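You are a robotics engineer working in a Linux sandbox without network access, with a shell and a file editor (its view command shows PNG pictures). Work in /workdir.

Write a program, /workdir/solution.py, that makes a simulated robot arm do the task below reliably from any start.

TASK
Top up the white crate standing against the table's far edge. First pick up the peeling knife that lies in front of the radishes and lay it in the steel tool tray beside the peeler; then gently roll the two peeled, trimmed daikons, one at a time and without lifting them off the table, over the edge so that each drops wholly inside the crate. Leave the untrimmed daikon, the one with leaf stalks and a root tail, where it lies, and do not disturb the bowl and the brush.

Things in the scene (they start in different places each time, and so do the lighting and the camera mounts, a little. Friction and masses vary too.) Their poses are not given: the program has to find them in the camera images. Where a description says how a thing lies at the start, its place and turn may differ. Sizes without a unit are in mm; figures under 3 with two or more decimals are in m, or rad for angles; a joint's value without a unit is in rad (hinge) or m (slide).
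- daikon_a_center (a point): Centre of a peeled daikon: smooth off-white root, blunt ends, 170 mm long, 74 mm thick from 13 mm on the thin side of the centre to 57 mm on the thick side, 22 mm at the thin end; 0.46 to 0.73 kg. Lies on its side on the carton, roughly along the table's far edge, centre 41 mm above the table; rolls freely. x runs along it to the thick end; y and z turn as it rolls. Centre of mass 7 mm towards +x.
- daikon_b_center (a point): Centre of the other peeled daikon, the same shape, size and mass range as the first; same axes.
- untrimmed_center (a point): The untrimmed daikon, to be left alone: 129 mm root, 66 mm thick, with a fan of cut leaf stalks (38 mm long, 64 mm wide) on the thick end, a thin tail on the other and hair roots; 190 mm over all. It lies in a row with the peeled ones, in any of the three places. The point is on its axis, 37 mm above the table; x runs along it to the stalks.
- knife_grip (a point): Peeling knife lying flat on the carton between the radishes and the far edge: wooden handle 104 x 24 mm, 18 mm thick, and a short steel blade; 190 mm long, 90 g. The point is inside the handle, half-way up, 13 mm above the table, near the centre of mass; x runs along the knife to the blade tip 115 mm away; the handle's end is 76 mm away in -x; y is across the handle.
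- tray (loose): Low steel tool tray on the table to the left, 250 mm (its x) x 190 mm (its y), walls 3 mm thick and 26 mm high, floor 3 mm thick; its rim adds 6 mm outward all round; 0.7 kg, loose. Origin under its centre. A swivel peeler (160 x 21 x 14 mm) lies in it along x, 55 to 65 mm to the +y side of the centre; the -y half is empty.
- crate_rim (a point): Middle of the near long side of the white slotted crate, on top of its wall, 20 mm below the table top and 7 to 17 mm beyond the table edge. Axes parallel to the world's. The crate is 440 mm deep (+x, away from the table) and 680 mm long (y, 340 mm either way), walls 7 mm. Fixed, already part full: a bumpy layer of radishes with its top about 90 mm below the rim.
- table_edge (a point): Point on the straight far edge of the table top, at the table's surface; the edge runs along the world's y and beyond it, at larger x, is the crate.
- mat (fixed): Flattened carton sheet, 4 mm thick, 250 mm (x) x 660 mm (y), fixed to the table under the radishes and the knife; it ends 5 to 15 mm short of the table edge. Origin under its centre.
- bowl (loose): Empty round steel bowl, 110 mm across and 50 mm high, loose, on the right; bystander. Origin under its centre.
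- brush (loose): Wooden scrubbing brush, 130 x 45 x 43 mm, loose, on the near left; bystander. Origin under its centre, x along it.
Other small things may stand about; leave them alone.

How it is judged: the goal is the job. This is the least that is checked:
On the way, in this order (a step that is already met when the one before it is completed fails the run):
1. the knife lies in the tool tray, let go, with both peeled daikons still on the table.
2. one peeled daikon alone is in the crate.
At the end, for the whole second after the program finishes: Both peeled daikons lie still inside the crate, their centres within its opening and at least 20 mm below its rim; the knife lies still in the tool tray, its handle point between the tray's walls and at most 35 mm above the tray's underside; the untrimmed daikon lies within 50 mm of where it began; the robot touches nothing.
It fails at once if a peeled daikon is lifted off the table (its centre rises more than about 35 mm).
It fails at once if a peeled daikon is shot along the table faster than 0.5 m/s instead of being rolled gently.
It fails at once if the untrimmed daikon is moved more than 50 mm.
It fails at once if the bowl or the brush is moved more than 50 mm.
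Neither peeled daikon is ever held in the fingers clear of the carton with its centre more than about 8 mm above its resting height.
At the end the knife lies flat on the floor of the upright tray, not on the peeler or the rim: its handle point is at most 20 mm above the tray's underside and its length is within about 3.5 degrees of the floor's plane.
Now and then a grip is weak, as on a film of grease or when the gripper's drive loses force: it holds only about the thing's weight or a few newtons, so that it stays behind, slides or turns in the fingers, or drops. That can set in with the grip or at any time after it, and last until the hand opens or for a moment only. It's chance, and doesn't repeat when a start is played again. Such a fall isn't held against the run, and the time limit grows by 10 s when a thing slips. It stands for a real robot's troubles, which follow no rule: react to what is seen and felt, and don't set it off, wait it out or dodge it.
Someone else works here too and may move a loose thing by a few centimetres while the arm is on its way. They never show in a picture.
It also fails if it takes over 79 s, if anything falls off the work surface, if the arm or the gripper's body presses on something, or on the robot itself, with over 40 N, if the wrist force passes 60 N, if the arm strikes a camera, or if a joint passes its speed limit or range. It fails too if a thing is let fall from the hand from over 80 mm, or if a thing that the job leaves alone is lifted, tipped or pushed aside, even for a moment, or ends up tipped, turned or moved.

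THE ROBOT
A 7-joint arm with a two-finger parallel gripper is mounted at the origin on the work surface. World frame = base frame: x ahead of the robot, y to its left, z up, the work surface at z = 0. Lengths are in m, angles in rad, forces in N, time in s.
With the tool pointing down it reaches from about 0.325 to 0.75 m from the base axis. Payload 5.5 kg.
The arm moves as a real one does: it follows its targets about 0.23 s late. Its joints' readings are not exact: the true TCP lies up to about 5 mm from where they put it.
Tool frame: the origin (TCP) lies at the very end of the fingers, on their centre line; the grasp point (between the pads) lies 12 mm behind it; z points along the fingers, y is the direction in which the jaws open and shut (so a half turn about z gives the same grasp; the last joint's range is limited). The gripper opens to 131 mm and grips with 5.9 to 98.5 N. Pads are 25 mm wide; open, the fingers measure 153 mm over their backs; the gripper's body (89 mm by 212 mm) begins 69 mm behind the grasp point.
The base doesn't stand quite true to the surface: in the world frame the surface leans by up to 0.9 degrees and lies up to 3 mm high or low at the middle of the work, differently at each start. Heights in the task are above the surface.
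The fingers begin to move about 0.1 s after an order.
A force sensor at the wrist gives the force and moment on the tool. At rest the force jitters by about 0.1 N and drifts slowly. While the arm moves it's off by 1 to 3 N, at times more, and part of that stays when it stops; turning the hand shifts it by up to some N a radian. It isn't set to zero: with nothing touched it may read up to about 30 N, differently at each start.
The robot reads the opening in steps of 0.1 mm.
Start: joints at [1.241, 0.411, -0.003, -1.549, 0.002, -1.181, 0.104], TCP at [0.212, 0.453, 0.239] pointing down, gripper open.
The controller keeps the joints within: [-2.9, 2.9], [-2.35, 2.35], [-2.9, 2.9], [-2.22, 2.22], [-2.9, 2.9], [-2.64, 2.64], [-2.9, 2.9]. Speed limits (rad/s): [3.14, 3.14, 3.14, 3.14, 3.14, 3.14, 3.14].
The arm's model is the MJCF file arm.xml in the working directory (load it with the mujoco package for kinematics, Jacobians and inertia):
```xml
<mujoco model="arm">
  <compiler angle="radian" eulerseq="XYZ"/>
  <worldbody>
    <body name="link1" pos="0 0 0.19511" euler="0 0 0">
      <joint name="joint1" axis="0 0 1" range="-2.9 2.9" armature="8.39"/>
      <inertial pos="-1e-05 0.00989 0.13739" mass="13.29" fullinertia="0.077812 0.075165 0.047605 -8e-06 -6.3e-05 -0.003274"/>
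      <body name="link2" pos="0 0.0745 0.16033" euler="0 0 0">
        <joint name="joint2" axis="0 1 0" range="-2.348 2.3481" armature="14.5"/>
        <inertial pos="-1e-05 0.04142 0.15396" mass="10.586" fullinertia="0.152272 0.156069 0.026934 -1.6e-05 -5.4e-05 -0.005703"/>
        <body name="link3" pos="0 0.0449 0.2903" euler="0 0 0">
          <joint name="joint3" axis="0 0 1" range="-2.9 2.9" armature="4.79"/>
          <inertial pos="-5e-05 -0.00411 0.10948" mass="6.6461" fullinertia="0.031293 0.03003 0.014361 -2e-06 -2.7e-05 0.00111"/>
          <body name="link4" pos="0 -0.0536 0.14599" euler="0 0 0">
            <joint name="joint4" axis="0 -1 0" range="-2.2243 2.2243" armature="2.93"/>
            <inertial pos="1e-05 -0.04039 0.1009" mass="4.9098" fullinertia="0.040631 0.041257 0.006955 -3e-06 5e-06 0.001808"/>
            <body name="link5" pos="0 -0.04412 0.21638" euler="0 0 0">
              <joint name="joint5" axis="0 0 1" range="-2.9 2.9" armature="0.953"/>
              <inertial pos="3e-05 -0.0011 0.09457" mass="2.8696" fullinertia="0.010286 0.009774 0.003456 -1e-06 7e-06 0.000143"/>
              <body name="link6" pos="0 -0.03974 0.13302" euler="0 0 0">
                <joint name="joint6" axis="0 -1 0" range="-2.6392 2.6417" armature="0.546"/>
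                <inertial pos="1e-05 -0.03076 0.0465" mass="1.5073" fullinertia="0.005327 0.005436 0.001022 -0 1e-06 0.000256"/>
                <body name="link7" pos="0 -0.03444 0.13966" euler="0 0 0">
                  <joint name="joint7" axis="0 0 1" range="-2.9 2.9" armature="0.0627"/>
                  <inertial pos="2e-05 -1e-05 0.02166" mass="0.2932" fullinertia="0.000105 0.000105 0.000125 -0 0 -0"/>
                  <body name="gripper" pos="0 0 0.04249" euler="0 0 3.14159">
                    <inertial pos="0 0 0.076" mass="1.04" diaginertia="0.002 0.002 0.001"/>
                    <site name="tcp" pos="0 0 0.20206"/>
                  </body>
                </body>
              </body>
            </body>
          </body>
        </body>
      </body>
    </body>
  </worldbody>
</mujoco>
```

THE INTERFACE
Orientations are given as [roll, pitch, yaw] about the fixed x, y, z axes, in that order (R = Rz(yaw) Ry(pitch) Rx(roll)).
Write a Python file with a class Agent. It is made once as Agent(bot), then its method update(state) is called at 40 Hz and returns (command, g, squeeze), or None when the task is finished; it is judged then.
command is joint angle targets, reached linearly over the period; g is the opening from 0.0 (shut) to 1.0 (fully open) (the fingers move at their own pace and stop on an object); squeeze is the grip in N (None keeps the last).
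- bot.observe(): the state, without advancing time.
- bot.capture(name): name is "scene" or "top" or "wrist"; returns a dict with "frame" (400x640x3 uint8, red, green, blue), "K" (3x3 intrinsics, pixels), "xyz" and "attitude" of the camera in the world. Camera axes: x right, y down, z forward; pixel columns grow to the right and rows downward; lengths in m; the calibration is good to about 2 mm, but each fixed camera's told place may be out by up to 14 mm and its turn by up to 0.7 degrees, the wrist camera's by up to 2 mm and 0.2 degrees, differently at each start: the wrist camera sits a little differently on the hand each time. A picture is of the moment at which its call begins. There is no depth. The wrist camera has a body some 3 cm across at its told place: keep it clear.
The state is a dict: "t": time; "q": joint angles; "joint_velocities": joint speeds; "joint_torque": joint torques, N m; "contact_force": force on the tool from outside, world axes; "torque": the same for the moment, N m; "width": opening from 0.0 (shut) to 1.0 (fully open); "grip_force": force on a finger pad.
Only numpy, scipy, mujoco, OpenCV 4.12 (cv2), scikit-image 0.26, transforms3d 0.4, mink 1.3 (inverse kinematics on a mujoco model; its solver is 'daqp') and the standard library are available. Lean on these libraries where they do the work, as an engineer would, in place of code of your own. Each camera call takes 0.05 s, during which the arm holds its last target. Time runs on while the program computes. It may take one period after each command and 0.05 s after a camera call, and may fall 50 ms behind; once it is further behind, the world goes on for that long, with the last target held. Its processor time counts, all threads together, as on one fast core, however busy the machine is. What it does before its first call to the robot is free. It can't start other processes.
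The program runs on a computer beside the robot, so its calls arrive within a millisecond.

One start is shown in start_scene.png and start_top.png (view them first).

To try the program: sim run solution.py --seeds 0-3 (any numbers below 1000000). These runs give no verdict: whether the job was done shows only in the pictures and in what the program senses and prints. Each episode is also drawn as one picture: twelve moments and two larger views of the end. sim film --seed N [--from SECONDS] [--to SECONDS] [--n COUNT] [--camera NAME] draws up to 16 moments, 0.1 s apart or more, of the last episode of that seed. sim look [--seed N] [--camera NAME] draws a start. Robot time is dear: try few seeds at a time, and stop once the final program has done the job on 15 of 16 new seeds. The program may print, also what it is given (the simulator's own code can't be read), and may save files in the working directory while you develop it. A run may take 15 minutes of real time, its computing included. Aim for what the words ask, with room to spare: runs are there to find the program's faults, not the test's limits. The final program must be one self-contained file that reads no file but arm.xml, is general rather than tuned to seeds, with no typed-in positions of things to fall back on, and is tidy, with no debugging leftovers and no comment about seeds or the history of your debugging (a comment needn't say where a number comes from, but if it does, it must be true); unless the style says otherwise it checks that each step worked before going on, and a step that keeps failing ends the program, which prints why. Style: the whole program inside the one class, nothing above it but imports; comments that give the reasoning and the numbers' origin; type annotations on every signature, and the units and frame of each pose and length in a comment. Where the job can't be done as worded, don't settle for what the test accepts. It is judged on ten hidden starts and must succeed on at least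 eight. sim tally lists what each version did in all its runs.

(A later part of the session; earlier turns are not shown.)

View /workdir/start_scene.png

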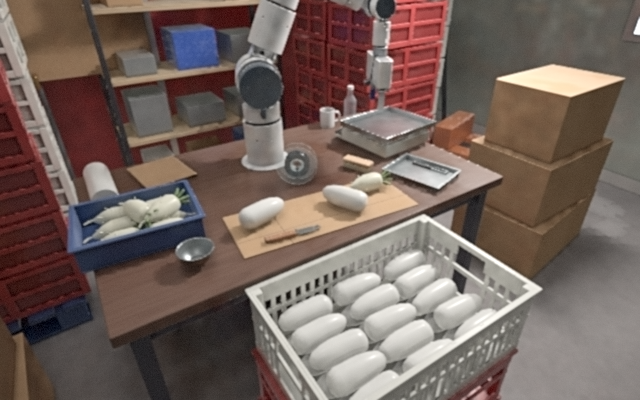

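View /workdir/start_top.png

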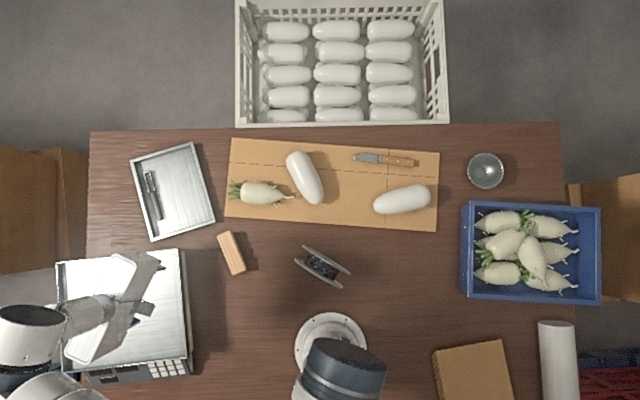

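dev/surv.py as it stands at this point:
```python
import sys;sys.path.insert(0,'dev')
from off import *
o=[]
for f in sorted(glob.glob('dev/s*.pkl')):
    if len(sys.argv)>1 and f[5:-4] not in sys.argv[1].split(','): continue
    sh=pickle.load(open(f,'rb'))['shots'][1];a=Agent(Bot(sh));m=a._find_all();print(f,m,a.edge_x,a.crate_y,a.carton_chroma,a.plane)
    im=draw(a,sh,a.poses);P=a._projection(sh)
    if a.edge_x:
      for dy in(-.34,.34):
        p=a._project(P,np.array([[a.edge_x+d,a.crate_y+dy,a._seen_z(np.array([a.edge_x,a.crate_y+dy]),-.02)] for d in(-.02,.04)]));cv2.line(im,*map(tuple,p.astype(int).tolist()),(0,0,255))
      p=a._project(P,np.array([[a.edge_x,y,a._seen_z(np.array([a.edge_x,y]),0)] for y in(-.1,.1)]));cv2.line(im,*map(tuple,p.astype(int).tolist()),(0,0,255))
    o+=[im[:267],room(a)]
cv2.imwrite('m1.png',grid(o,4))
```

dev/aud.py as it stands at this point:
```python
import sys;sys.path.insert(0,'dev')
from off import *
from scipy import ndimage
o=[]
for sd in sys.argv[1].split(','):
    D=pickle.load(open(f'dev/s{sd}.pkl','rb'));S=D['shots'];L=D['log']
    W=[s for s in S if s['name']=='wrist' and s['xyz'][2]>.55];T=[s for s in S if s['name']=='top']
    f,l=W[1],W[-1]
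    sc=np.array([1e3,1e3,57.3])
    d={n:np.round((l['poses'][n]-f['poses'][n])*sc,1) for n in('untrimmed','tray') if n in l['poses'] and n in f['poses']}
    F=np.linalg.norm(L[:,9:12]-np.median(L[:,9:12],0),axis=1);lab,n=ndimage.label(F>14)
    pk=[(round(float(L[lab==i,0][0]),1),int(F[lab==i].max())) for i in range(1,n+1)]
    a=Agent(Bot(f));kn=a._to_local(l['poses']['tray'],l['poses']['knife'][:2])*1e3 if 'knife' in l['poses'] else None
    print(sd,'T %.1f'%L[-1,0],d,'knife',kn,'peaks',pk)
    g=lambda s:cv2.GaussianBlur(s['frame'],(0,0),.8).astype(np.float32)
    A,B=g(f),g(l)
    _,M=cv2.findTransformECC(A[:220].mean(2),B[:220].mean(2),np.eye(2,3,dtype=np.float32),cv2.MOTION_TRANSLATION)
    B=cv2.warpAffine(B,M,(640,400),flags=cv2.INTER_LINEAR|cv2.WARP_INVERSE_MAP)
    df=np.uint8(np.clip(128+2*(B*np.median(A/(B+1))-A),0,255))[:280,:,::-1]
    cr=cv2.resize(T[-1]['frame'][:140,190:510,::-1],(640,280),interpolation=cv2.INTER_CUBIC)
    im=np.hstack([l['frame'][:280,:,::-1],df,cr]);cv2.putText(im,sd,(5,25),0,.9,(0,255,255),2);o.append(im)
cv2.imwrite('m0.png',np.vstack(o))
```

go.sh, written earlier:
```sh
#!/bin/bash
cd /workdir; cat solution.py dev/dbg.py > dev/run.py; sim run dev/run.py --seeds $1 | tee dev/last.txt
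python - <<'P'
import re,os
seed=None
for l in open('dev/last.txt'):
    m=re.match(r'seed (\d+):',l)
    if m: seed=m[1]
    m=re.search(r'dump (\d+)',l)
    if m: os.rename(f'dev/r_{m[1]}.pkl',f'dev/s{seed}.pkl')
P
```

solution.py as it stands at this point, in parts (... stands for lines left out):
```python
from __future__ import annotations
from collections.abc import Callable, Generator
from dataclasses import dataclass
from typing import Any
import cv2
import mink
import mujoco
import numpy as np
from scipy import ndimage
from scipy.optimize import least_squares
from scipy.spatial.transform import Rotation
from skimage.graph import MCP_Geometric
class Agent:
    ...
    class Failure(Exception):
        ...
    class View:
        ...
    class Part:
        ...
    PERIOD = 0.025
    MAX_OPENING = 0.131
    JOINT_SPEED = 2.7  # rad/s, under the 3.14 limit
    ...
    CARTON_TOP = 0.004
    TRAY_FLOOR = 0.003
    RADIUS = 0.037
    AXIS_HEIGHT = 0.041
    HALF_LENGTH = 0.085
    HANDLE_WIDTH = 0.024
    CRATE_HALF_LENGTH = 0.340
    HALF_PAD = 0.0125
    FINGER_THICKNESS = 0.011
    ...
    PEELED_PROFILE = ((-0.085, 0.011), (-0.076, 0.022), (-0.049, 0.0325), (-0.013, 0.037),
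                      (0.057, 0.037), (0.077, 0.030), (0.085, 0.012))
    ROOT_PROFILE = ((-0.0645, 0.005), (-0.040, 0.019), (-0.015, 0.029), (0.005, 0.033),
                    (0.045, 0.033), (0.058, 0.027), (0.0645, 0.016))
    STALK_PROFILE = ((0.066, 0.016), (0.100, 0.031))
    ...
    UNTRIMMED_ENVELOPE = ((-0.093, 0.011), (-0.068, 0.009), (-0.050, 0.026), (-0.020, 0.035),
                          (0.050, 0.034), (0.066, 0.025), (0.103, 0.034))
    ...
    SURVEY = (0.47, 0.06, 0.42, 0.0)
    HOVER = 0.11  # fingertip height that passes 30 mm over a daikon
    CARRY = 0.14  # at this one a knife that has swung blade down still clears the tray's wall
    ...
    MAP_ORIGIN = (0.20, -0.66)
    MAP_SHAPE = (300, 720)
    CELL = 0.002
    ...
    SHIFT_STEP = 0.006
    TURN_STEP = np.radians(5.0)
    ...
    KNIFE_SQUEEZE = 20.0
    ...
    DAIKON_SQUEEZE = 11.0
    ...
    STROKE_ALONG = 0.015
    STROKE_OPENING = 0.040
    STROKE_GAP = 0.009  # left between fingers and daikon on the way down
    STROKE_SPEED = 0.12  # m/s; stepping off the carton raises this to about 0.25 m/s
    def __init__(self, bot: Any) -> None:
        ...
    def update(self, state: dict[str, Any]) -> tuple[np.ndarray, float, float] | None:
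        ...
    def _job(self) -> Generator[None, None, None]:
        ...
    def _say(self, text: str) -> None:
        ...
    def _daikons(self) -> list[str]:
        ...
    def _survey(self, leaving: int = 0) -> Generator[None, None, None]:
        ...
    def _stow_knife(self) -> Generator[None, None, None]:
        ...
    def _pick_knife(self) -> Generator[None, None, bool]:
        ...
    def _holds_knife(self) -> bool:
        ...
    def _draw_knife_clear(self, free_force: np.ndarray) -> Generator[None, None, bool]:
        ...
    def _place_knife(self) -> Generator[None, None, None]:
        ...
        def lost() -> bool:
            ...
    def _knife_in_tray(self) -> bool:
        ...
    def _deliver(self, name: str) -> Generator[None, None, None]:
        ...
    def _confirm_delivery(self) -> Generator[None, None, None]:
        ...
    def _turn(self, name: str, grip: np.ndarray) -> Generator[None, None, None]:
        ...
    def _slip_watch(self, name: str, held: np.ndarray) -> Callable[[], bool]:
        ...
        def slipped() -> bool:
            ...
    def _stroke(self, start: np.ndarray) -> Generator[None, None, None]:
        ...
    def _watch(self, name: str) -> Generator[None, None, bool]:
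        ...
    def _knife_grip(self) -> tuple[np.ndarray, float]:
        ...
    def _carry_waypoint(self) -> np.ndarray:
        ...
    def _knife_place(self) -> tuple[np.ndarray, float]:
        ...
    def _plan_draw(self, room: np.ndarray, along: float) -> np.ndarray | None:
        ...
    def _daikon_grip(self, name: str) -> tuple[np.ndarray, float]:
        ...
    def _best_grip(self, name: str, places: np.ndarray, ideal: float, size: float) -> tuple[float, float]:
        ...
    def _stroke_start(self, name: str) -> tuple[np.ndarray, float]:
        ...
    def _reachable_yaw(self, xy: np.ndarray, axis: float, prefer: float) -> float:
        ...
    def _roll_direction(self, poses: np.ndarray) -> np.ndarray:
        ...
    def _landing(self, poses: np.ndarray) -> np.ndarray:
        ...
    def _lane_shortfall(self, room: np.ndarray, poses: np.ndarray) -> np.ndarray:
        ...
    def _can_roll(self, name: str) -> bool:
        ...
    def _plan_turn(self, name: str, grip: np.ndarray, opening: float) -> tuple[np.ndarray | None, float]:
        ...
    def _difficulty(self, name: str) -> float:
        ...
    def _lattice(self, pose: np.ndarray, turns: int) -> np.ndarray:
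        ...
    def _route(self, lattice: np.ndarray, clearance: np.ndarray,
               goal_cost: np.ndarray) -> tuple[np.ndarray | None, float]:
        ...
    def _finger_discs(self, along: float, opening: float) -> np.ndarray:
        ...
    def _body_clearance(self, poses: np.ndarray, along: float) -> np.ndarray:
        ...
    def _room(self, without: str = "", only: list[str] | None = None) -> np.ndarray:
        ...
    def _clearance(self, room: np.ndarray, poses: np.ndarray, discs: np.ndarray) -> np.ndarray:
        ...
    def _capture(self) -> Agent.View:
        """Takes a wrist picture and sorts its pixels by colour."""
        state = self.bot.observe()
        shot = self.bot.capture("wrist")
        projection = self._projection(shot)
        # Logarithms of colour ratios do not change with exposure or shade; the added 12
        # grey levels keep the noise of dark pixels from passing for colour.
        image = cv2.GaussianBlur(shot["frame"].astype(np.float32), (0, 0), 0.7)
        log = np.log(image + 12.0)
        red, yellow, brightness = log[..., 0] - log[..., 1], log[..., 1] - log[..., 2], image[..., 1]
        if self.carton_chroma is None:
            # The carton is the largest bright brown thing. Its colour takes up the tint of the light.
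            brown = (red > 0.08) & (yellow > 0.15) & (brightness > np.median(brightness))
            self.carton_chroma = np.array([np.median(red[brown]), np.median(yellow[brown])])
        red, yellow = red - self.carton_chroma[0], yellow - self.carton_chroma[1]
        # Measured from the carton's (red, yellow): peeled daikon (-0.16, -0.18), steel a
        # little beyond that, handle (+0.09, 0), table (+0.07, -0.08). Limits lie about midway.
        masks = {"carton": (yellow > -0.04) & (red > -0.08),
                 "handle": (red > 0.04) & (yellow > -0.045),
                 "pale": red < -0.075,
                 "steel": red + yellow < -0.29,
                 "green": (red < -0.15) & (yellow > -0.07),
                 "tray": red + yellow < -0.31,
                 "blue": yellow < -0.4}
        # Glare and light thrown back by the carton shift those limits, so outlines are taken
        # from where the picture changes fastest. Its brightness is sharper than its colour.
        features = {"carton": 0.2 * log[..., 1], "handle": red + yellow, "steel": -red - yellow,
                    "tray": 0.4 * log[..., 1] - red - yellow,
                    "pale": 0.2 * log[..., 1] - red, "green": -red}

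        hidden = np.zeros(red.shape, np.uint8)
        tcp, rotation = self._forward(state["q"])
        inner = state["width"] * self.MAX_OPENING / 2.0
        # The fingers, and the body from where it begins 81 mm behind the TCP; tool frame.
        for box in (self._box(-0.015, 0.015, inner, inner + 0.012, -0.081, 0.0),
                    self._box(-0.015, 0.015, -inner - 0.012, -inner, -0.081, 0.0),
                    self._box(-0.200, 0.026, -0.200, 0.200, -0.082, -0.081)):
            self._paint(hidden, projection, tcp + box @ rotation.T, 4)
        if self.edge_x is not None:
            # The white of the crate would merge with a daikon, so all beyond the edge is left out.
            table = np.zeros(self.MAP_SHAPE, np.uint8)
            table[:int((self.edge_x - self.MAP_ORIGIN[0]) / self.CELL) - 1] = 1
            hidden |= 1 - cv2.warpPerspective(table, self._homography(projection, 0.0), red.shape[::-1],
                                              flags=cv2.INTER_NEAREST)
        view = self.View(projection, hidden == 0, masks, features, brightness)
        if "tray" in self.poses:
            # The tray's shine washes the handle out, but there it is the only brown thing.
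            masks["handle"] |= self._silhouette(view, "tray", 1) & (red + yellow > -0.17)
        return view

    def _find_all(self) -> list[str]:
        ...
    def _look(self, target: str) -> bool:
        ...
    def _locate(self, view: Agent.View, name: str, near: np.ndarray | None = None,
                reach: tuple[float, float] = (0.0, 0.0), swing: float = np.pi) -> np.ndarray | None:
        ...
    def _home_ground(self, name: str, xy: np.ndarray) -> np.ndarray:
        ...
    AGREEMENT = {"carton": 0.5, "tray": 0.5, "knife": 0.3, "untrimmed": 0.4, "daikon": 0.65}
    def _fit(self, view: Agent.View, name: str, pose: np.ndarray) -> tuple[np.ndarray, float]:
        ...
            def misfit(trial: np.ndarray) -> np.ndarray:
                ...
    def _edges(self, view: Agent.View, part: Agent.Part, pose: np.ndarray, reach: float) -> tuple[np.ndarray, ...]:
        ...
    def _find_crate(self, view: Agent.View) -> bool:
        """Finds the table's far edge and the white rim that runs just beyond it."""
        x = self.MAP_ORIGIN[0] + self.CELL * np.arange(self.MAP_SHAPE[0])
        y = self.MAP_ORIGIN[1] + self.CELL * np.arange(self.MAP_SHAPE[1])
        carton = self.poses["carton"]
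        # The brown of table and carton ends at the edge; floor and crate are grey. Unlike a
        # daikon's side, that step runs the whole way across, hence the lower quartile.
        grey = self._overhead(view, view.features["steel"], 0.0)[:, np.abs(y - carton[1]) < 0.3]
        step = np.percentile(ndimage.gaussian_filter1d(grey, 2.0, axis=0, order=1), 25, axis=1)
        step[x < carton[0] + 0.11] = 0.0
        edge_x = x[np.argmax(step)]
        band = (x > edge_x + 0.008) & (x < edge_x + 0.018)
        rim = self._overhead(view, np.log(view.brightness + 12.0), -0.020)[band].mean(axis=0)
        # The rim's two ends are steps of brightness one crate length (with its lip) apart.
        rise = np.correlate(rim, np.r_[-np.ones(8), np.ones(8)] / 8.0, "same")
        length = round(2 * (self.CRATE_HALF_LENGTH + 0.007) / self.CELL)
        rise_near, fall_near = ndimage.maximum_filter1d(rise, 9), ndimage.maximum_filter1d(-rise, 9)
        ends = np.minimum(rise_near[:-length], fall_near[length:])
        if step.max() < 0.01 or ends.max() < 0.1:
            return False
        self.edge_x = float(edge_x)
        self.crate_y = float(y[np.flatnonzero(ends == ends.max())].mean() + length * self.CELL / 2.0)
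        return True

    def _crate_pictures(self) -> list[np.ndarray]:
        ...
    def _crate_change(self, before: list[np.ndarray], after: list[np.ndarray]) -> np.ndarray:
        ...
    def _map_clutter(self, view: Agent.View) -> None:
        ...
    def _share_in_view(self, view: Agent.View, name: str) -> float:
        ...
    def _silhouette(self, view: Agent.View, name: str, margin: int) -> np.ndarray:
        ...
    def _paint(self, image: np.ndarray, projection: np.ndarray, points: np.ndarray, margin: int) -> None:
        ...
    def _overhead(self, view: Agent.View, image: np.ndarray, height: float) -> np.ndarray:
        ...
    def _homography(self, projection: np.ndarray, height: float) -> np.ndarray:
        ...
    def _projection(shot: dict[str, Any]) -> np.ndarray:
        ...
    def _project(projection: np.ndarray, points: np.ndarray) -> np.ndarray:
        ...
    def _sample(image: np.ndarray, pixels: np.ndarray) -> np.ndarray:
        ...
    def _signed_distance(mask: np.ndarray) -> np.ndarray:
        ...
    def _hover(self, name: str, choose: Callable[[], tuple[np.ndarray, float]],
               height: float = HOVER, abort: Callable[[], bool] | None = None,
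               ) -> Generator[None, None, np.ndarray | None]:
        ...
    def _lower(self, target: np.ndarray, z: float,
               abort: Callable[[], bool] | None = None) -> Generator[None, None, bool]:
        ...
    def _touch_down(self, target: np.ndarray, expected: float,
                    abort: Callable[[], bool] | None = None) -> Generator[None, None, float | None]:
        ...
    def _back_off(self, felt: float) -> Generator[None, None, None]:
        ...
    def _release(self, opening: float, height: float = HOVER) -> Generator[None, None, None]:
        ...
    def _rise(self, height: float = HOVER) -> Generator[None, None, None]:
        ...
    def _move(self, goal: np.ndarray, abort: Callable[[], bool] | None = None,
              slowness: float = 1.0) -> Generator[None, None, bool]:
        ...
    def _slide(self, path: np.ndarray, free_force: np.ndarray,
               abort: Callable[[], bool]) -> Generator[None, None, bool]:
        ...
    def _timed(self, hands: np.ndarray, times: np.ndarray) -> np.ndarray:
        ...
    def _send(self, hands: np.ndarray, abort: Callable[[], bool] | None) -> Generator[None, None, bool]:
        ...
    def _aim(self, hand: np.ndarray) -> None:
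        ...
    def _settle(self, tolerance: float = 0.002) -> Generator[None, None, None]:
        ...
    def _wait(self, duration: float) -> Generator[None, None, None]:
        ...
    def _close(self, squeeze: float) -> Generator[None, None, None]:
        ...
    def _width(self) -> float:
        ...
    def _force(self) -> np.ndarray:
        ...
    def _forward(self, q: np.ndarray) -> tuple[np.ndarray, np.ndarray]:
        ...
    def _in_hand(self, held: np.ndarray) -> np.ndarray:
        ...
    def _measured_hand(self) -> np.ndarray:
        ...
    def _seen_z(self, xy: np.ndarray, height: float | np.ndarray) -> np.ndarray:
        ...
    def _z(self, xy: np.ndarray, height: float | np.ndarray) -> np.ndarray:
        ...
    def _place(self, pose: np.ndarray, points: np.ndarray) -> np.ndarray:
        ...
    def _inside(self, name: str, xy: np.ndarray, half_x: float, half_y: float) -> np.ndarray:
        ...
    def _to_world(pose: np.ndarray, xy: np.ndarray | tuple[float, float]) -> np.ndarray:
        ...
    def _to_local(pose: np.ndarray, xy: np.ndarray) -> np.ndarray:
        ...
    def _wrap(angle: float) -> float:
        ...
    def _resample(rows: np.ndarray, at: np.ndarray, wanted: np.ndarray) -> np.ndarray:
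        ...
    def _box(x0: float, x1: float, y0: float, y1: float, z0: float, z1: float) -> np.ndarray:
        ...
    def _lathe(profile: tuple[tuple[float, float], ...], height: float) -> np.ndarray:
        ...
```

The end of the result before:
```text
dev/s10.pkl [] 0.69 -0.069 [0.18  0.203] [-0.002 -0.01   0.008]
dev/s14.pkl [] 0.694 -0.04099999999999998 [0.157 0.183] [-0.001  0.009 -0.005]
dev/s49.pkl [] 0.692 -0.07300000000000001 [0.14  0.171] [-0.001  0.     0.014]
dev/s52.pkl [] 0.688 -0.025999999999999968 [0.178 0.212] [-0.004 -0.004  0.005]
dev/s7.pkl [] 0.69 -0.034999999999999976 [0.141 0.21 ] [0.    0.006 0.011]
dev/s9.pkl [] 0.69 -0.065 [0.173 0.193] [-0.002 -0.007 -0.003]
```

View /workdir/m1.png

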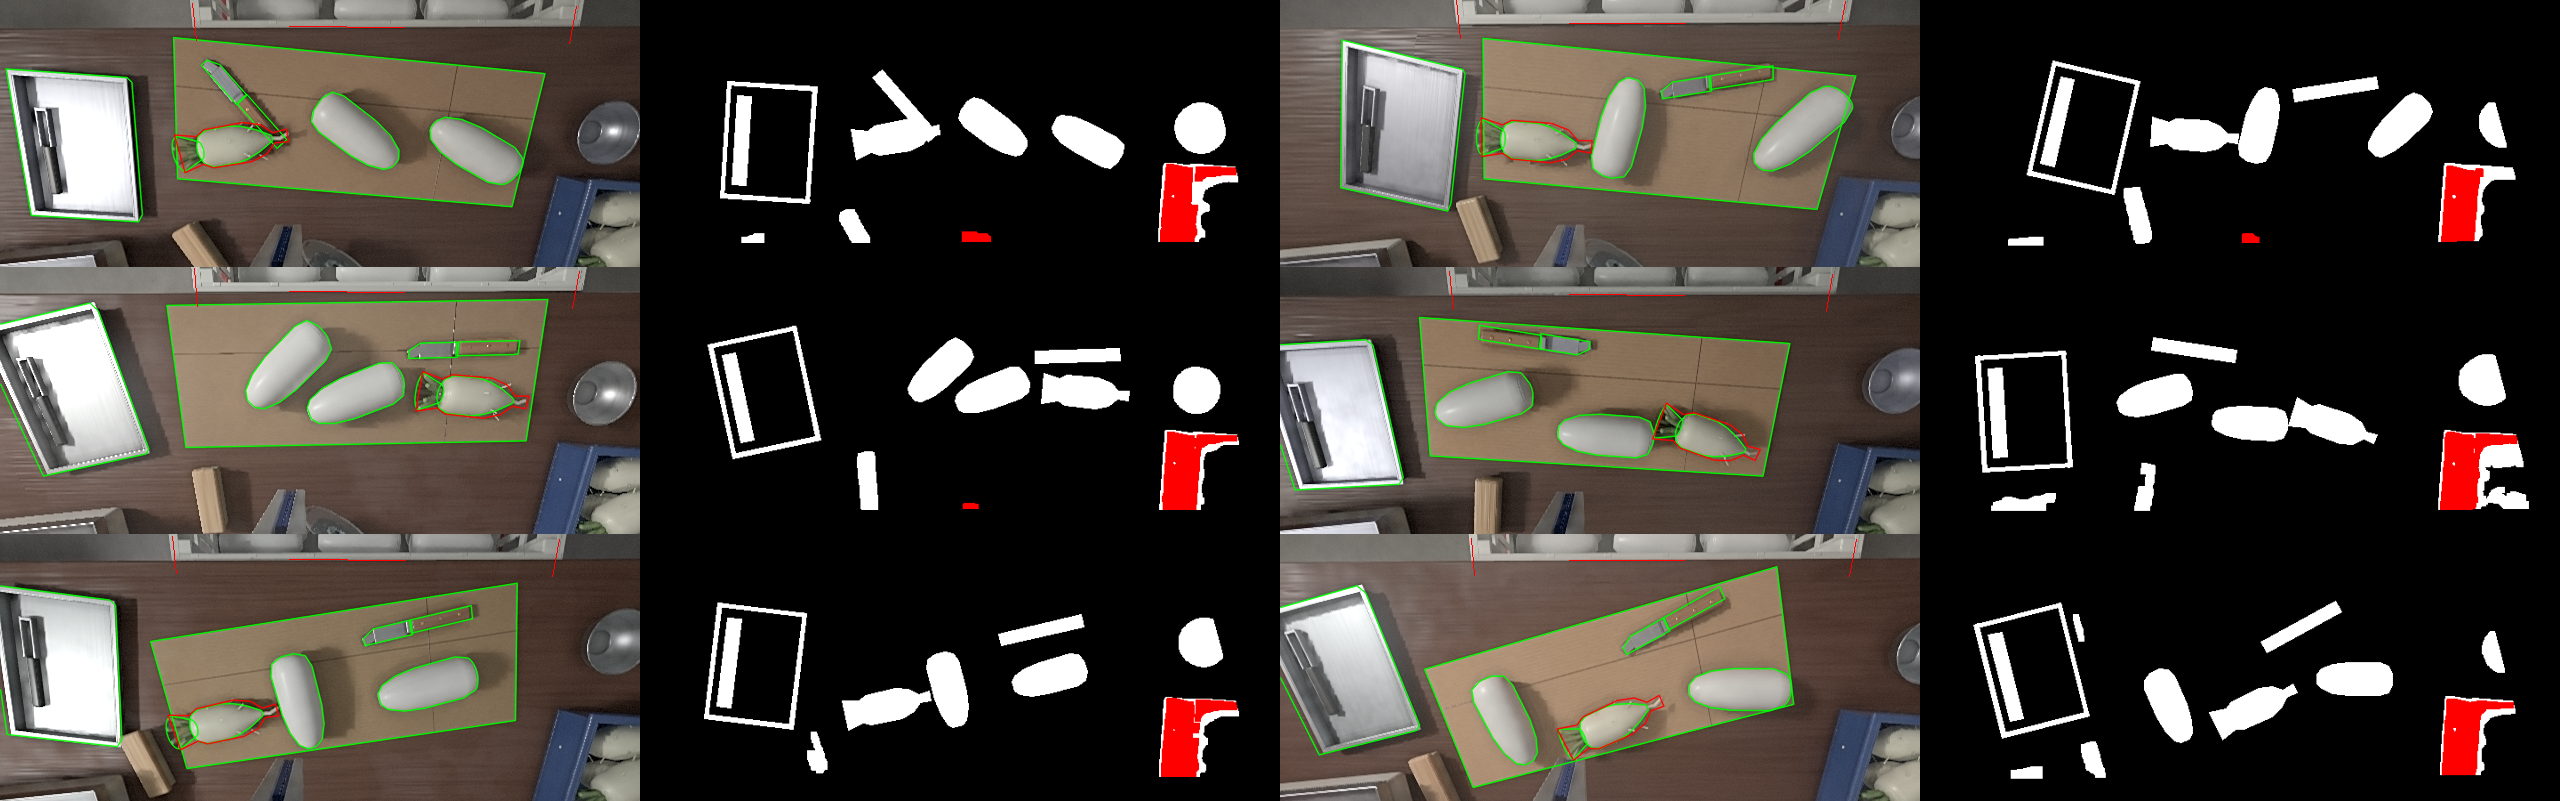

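```bash
cd /workdir; python - <<'E'
exec(open('dev/ed.py').read())
between("        # Measured from the carton's (red, yellow)","        # Glare and light",'''        # Measured from the carton's (red, yellow), the handle is at (+0.09, 0) and the table
        # at (+0.07, -0.08). How far off grey things are depends on how brown the carton is,
        # so for them greyness runs from 0 at the carton's colour to 1 at neutral.
        grey = -(red + yellow) / self.carton_chroma.sum()
        masks = {"carton": (yellow > -0.04) & (red > -0.08),
                 "handle": (red > 0.04) & (yellow > -0.045),
                 "pale": red < -0.45 * self.carton_chroma[0],
                 "steel": grey > 0.76,
                 "tray": grey > 0.83,  # stricter, because its shine greys the table around it
                 "green": (red < -0.15) & (yellow > -0.07),
                 "blue": yellow < -0.4}
''')
rep("(red + yellow > -0.17)","(grey < 0.47)")
rep("(self.CRATE_HALF_LENGTH + 0.007)","(self.CRATE_HALF_LENGTH + 0.012)")
save()
E
python dev/surv.py; dev/go.sh 49,13,19,12; python dev/aud.py 49,13,19,12
```

View /workdir/m0.png

```text
dev/s10.pkl [] 0.69 -0.07400000000000007 [0.18  0.203] [-0.002 -0.01   0.008]
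dev/s14.pkl [] 0.694 -0.04400000000000004 [0.157 0.183] [-0.001  0.009 -0.005]
dev/s49.pkl [] 0.692 -0.07600000000000007 [0.14  0.171] [-0.001  0.     0.014]
dev/s52.pkl [] 0.688 -0.028000000000000025 [0.178 0.212] [-0.004 -0.004  0.005]
dev/s7.pkl [] 0.69 -0.040000000000000036 [0.141 0.21 ] [0.    0.006 0.011]
dev/s9.pkl [] 0.69 -0.07000000000000006 [0.173 0.193] [-0.002 -0.007 -0.003]
seed 49: ran (50.2 s, 2.17 s of it while the program computed)
  peaks (forces smoothed over 0.04 s; joint_speed as a share of its limit): {'wrist_N': 23.08, 'joint_speed': 0.64}
  printed:
       touch 2.0 mm, plane [-1.   0.4 13.8] edge 0.692 crate -0.076
       touch -1.0 mm, plane [-1.   0.4 13.8] edge 0.692 crate -0.076
       knife in tray at [ 18. -33.]
     16.9 s  the knife lies in the tray
       slide dz -0.4..0.0 mm  Fz 4.1..22.0
       turn 20.9-25.5 dx 48 dy 5 dyaw -44
     30.3 s  a daikon rolled over the edge after 1 turn(s) and 1 stroke(s)
     32.8 s  it lies in the crate near x = 0.96 m, y = -0.06 m
       slide dz -1.7..0.0 mm  Fz 6.8..21.4
       turn 34.4-38.8 dx -0 dy 3 dyaw -20
     44.8 s  a daikon rolled over the edge after 1 turn(s) and 1 stroke(s)
     47.3 s  it lies in the crate near x = 0.80 m, y = -0.06 m
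     48.9 s  done
       dump 1799217381622011
seed 13: ran (45.18 s, 1.97 s of it while the program computed)
  peaks (forces smoothed over 0.04 s; joint_speed as a share of its limit): {'wrist_N': 18.41, 'joint_speed': 0.68}
  printed:
       touch -0.6 mm, plane [-1.5  1.1  2.9] edge 0.692 crate -0.058
       touch 2.1 mm, plane [-1.5  1.1  2.9] edge 0.692 crate -0.058
       knife in tray at [ 22. -36.]
     15.3 s  the knife lies in the tray
     24.1 s  a daikon rolled over the edge after 0 turn(s) and 1 stroke(s)
     26.6 s  it lies in the crate near x = 0.98 m, y = 0.01 m
       slide dz -1.3..0.0 mm  Fz 3.3..19.9
       turn 28.5-34.3 dx -2 dy 49 dyaw -85
     39.4 s  a daikon rolled over the edge after 1 turn(s) and 1 stroke(s)
     42.3 s  it lies in the crate near x = 0.96 m, y = -0.32 m
     43.9 s  done
       dump 1799217371217306
seed 19: ran (44.39 s, 1.84 s of it while the program computed)
  peaks (forces smoothed over 0.04 s; joint_speed as a share of its limit): {'wrist_N': 19.52, 'joint_speed': 0.66}
  printed:
       touch 2.1 mm, plane [-2.1 11.4  7.2] edge 0.692 crate -0.039
       touch 1.8 mm, plane [-2.1 11.4  7.2] edge 0.692 crate -0.039
       knife in tray at [ 20. -33.]
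     14.7 s  the knife lies in the tray
     23.6 s  a daikon rolled over the edge after 0 turn(s) and 1 stroke(s)
     26.1 s  it lies in the crate near x = 0.95 m, y = 0.03 m
       slide dz -1.1..0.0 mm  Fz 0.7..20.6
       turn 27.8-33.1 dx 22 dy -15 dyaw 70
     38.9 s  a daikon rolled over the edge after 1 turn(s) and 1 stroke(s)
     41.5 s  it lies in the crate near x = 0.86 m, y = -0.16 m
     43.1 s  done
       dump 1799217377629939
seed 12: ran (60.69 s, 1.99 s of it while the program computed)
  peaks (forces smoothed over 0.04 s; joint_speed as a share of its limit): {'wrist_N': 24.18, 'joint_speed': 0.68}
  printed:
       touch 0.7 mm, plane [ 1.2  7.6 -4.3] edge 0.688 crate -0.043
      8.8 s  the knife slipped out of the grip
       touch -0.1 mm, plane [ 1.2  7.6 -4.3] edge 0.688 crate -0.043
       touch -0.4 mm, plane [ 1.2  7.6 -4.3] edge 0.688 crate -0.043
       knife in tray at [ 19. -34.]
     21.4 s  the knife lies in the tray
       slide dz -1.1..0.0 mm  Fz 4.8..23.4
       turn 25.4-29.3 dx -7 dy 28 dyaw -10
     39.3 s  a daikon rolled over the edge after 1 turn(s) and 2 stroke(s)
     41.8 s  it lies in the crate near x = 0.81 m, y = 0.03 m
       slide dz -1.1..0.0 mm  Fz 6.9..24.5
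       turn 43.5-49.5 dx -1 dy -100 dyaw -80
     55.3 s  a daikon rolled over the edge after 1 turn(s) and 1 stroke(s)
     57.8 s  it lies in the crate near x = 0.80 m, y = 0.20 m
     59.4 s  done
       dump 1799217397129979
seed 12 drawn, picture: /workdir/pics/film_19_12.png
seed 13 drawn, picture: /workdir/pics/film_19_13.png
seed 19 drawn, picture: /workdir/pics/film_19_19.png
seed 49 drawn, picture: /workdir/pics/film_19_49.png
4 run
49 T 48.9 {'untrimmed': array([0. , 0.3, 0.2]), 'tray': array([-0. , -0.1,  0. ])} knife [ 20.779 -42.557] peaks [(22.9, 23), (23.9, 22), (36.3, 21)]
13 T 43.9 {'untrimmed': array([-0.1,  0. , -0. ]), 'tray': array([ 0., -0., -0.])} knife [ 25.802 -37.983] peaks [(30.6, 15), (30.9, 20)]
19 T 43.1 {'untrimmed': array([-0.2, -0.1, -0.2]), 'tray': array([-0. ,  0.1, -0.1])} knife [ 19.455 -41.531] peaks [(29.7, 20), (30.8, 20), (32.0, 16)]
12 T 59.4 {'untrimmed': array([-0.1, -0.3, -0.1]), 'tray': array([ 0.,  0., -0.])} knife [ 19.756 -44.358] peaks [(11.6, 14), (27.3, 23), (45.5, 25)]
```

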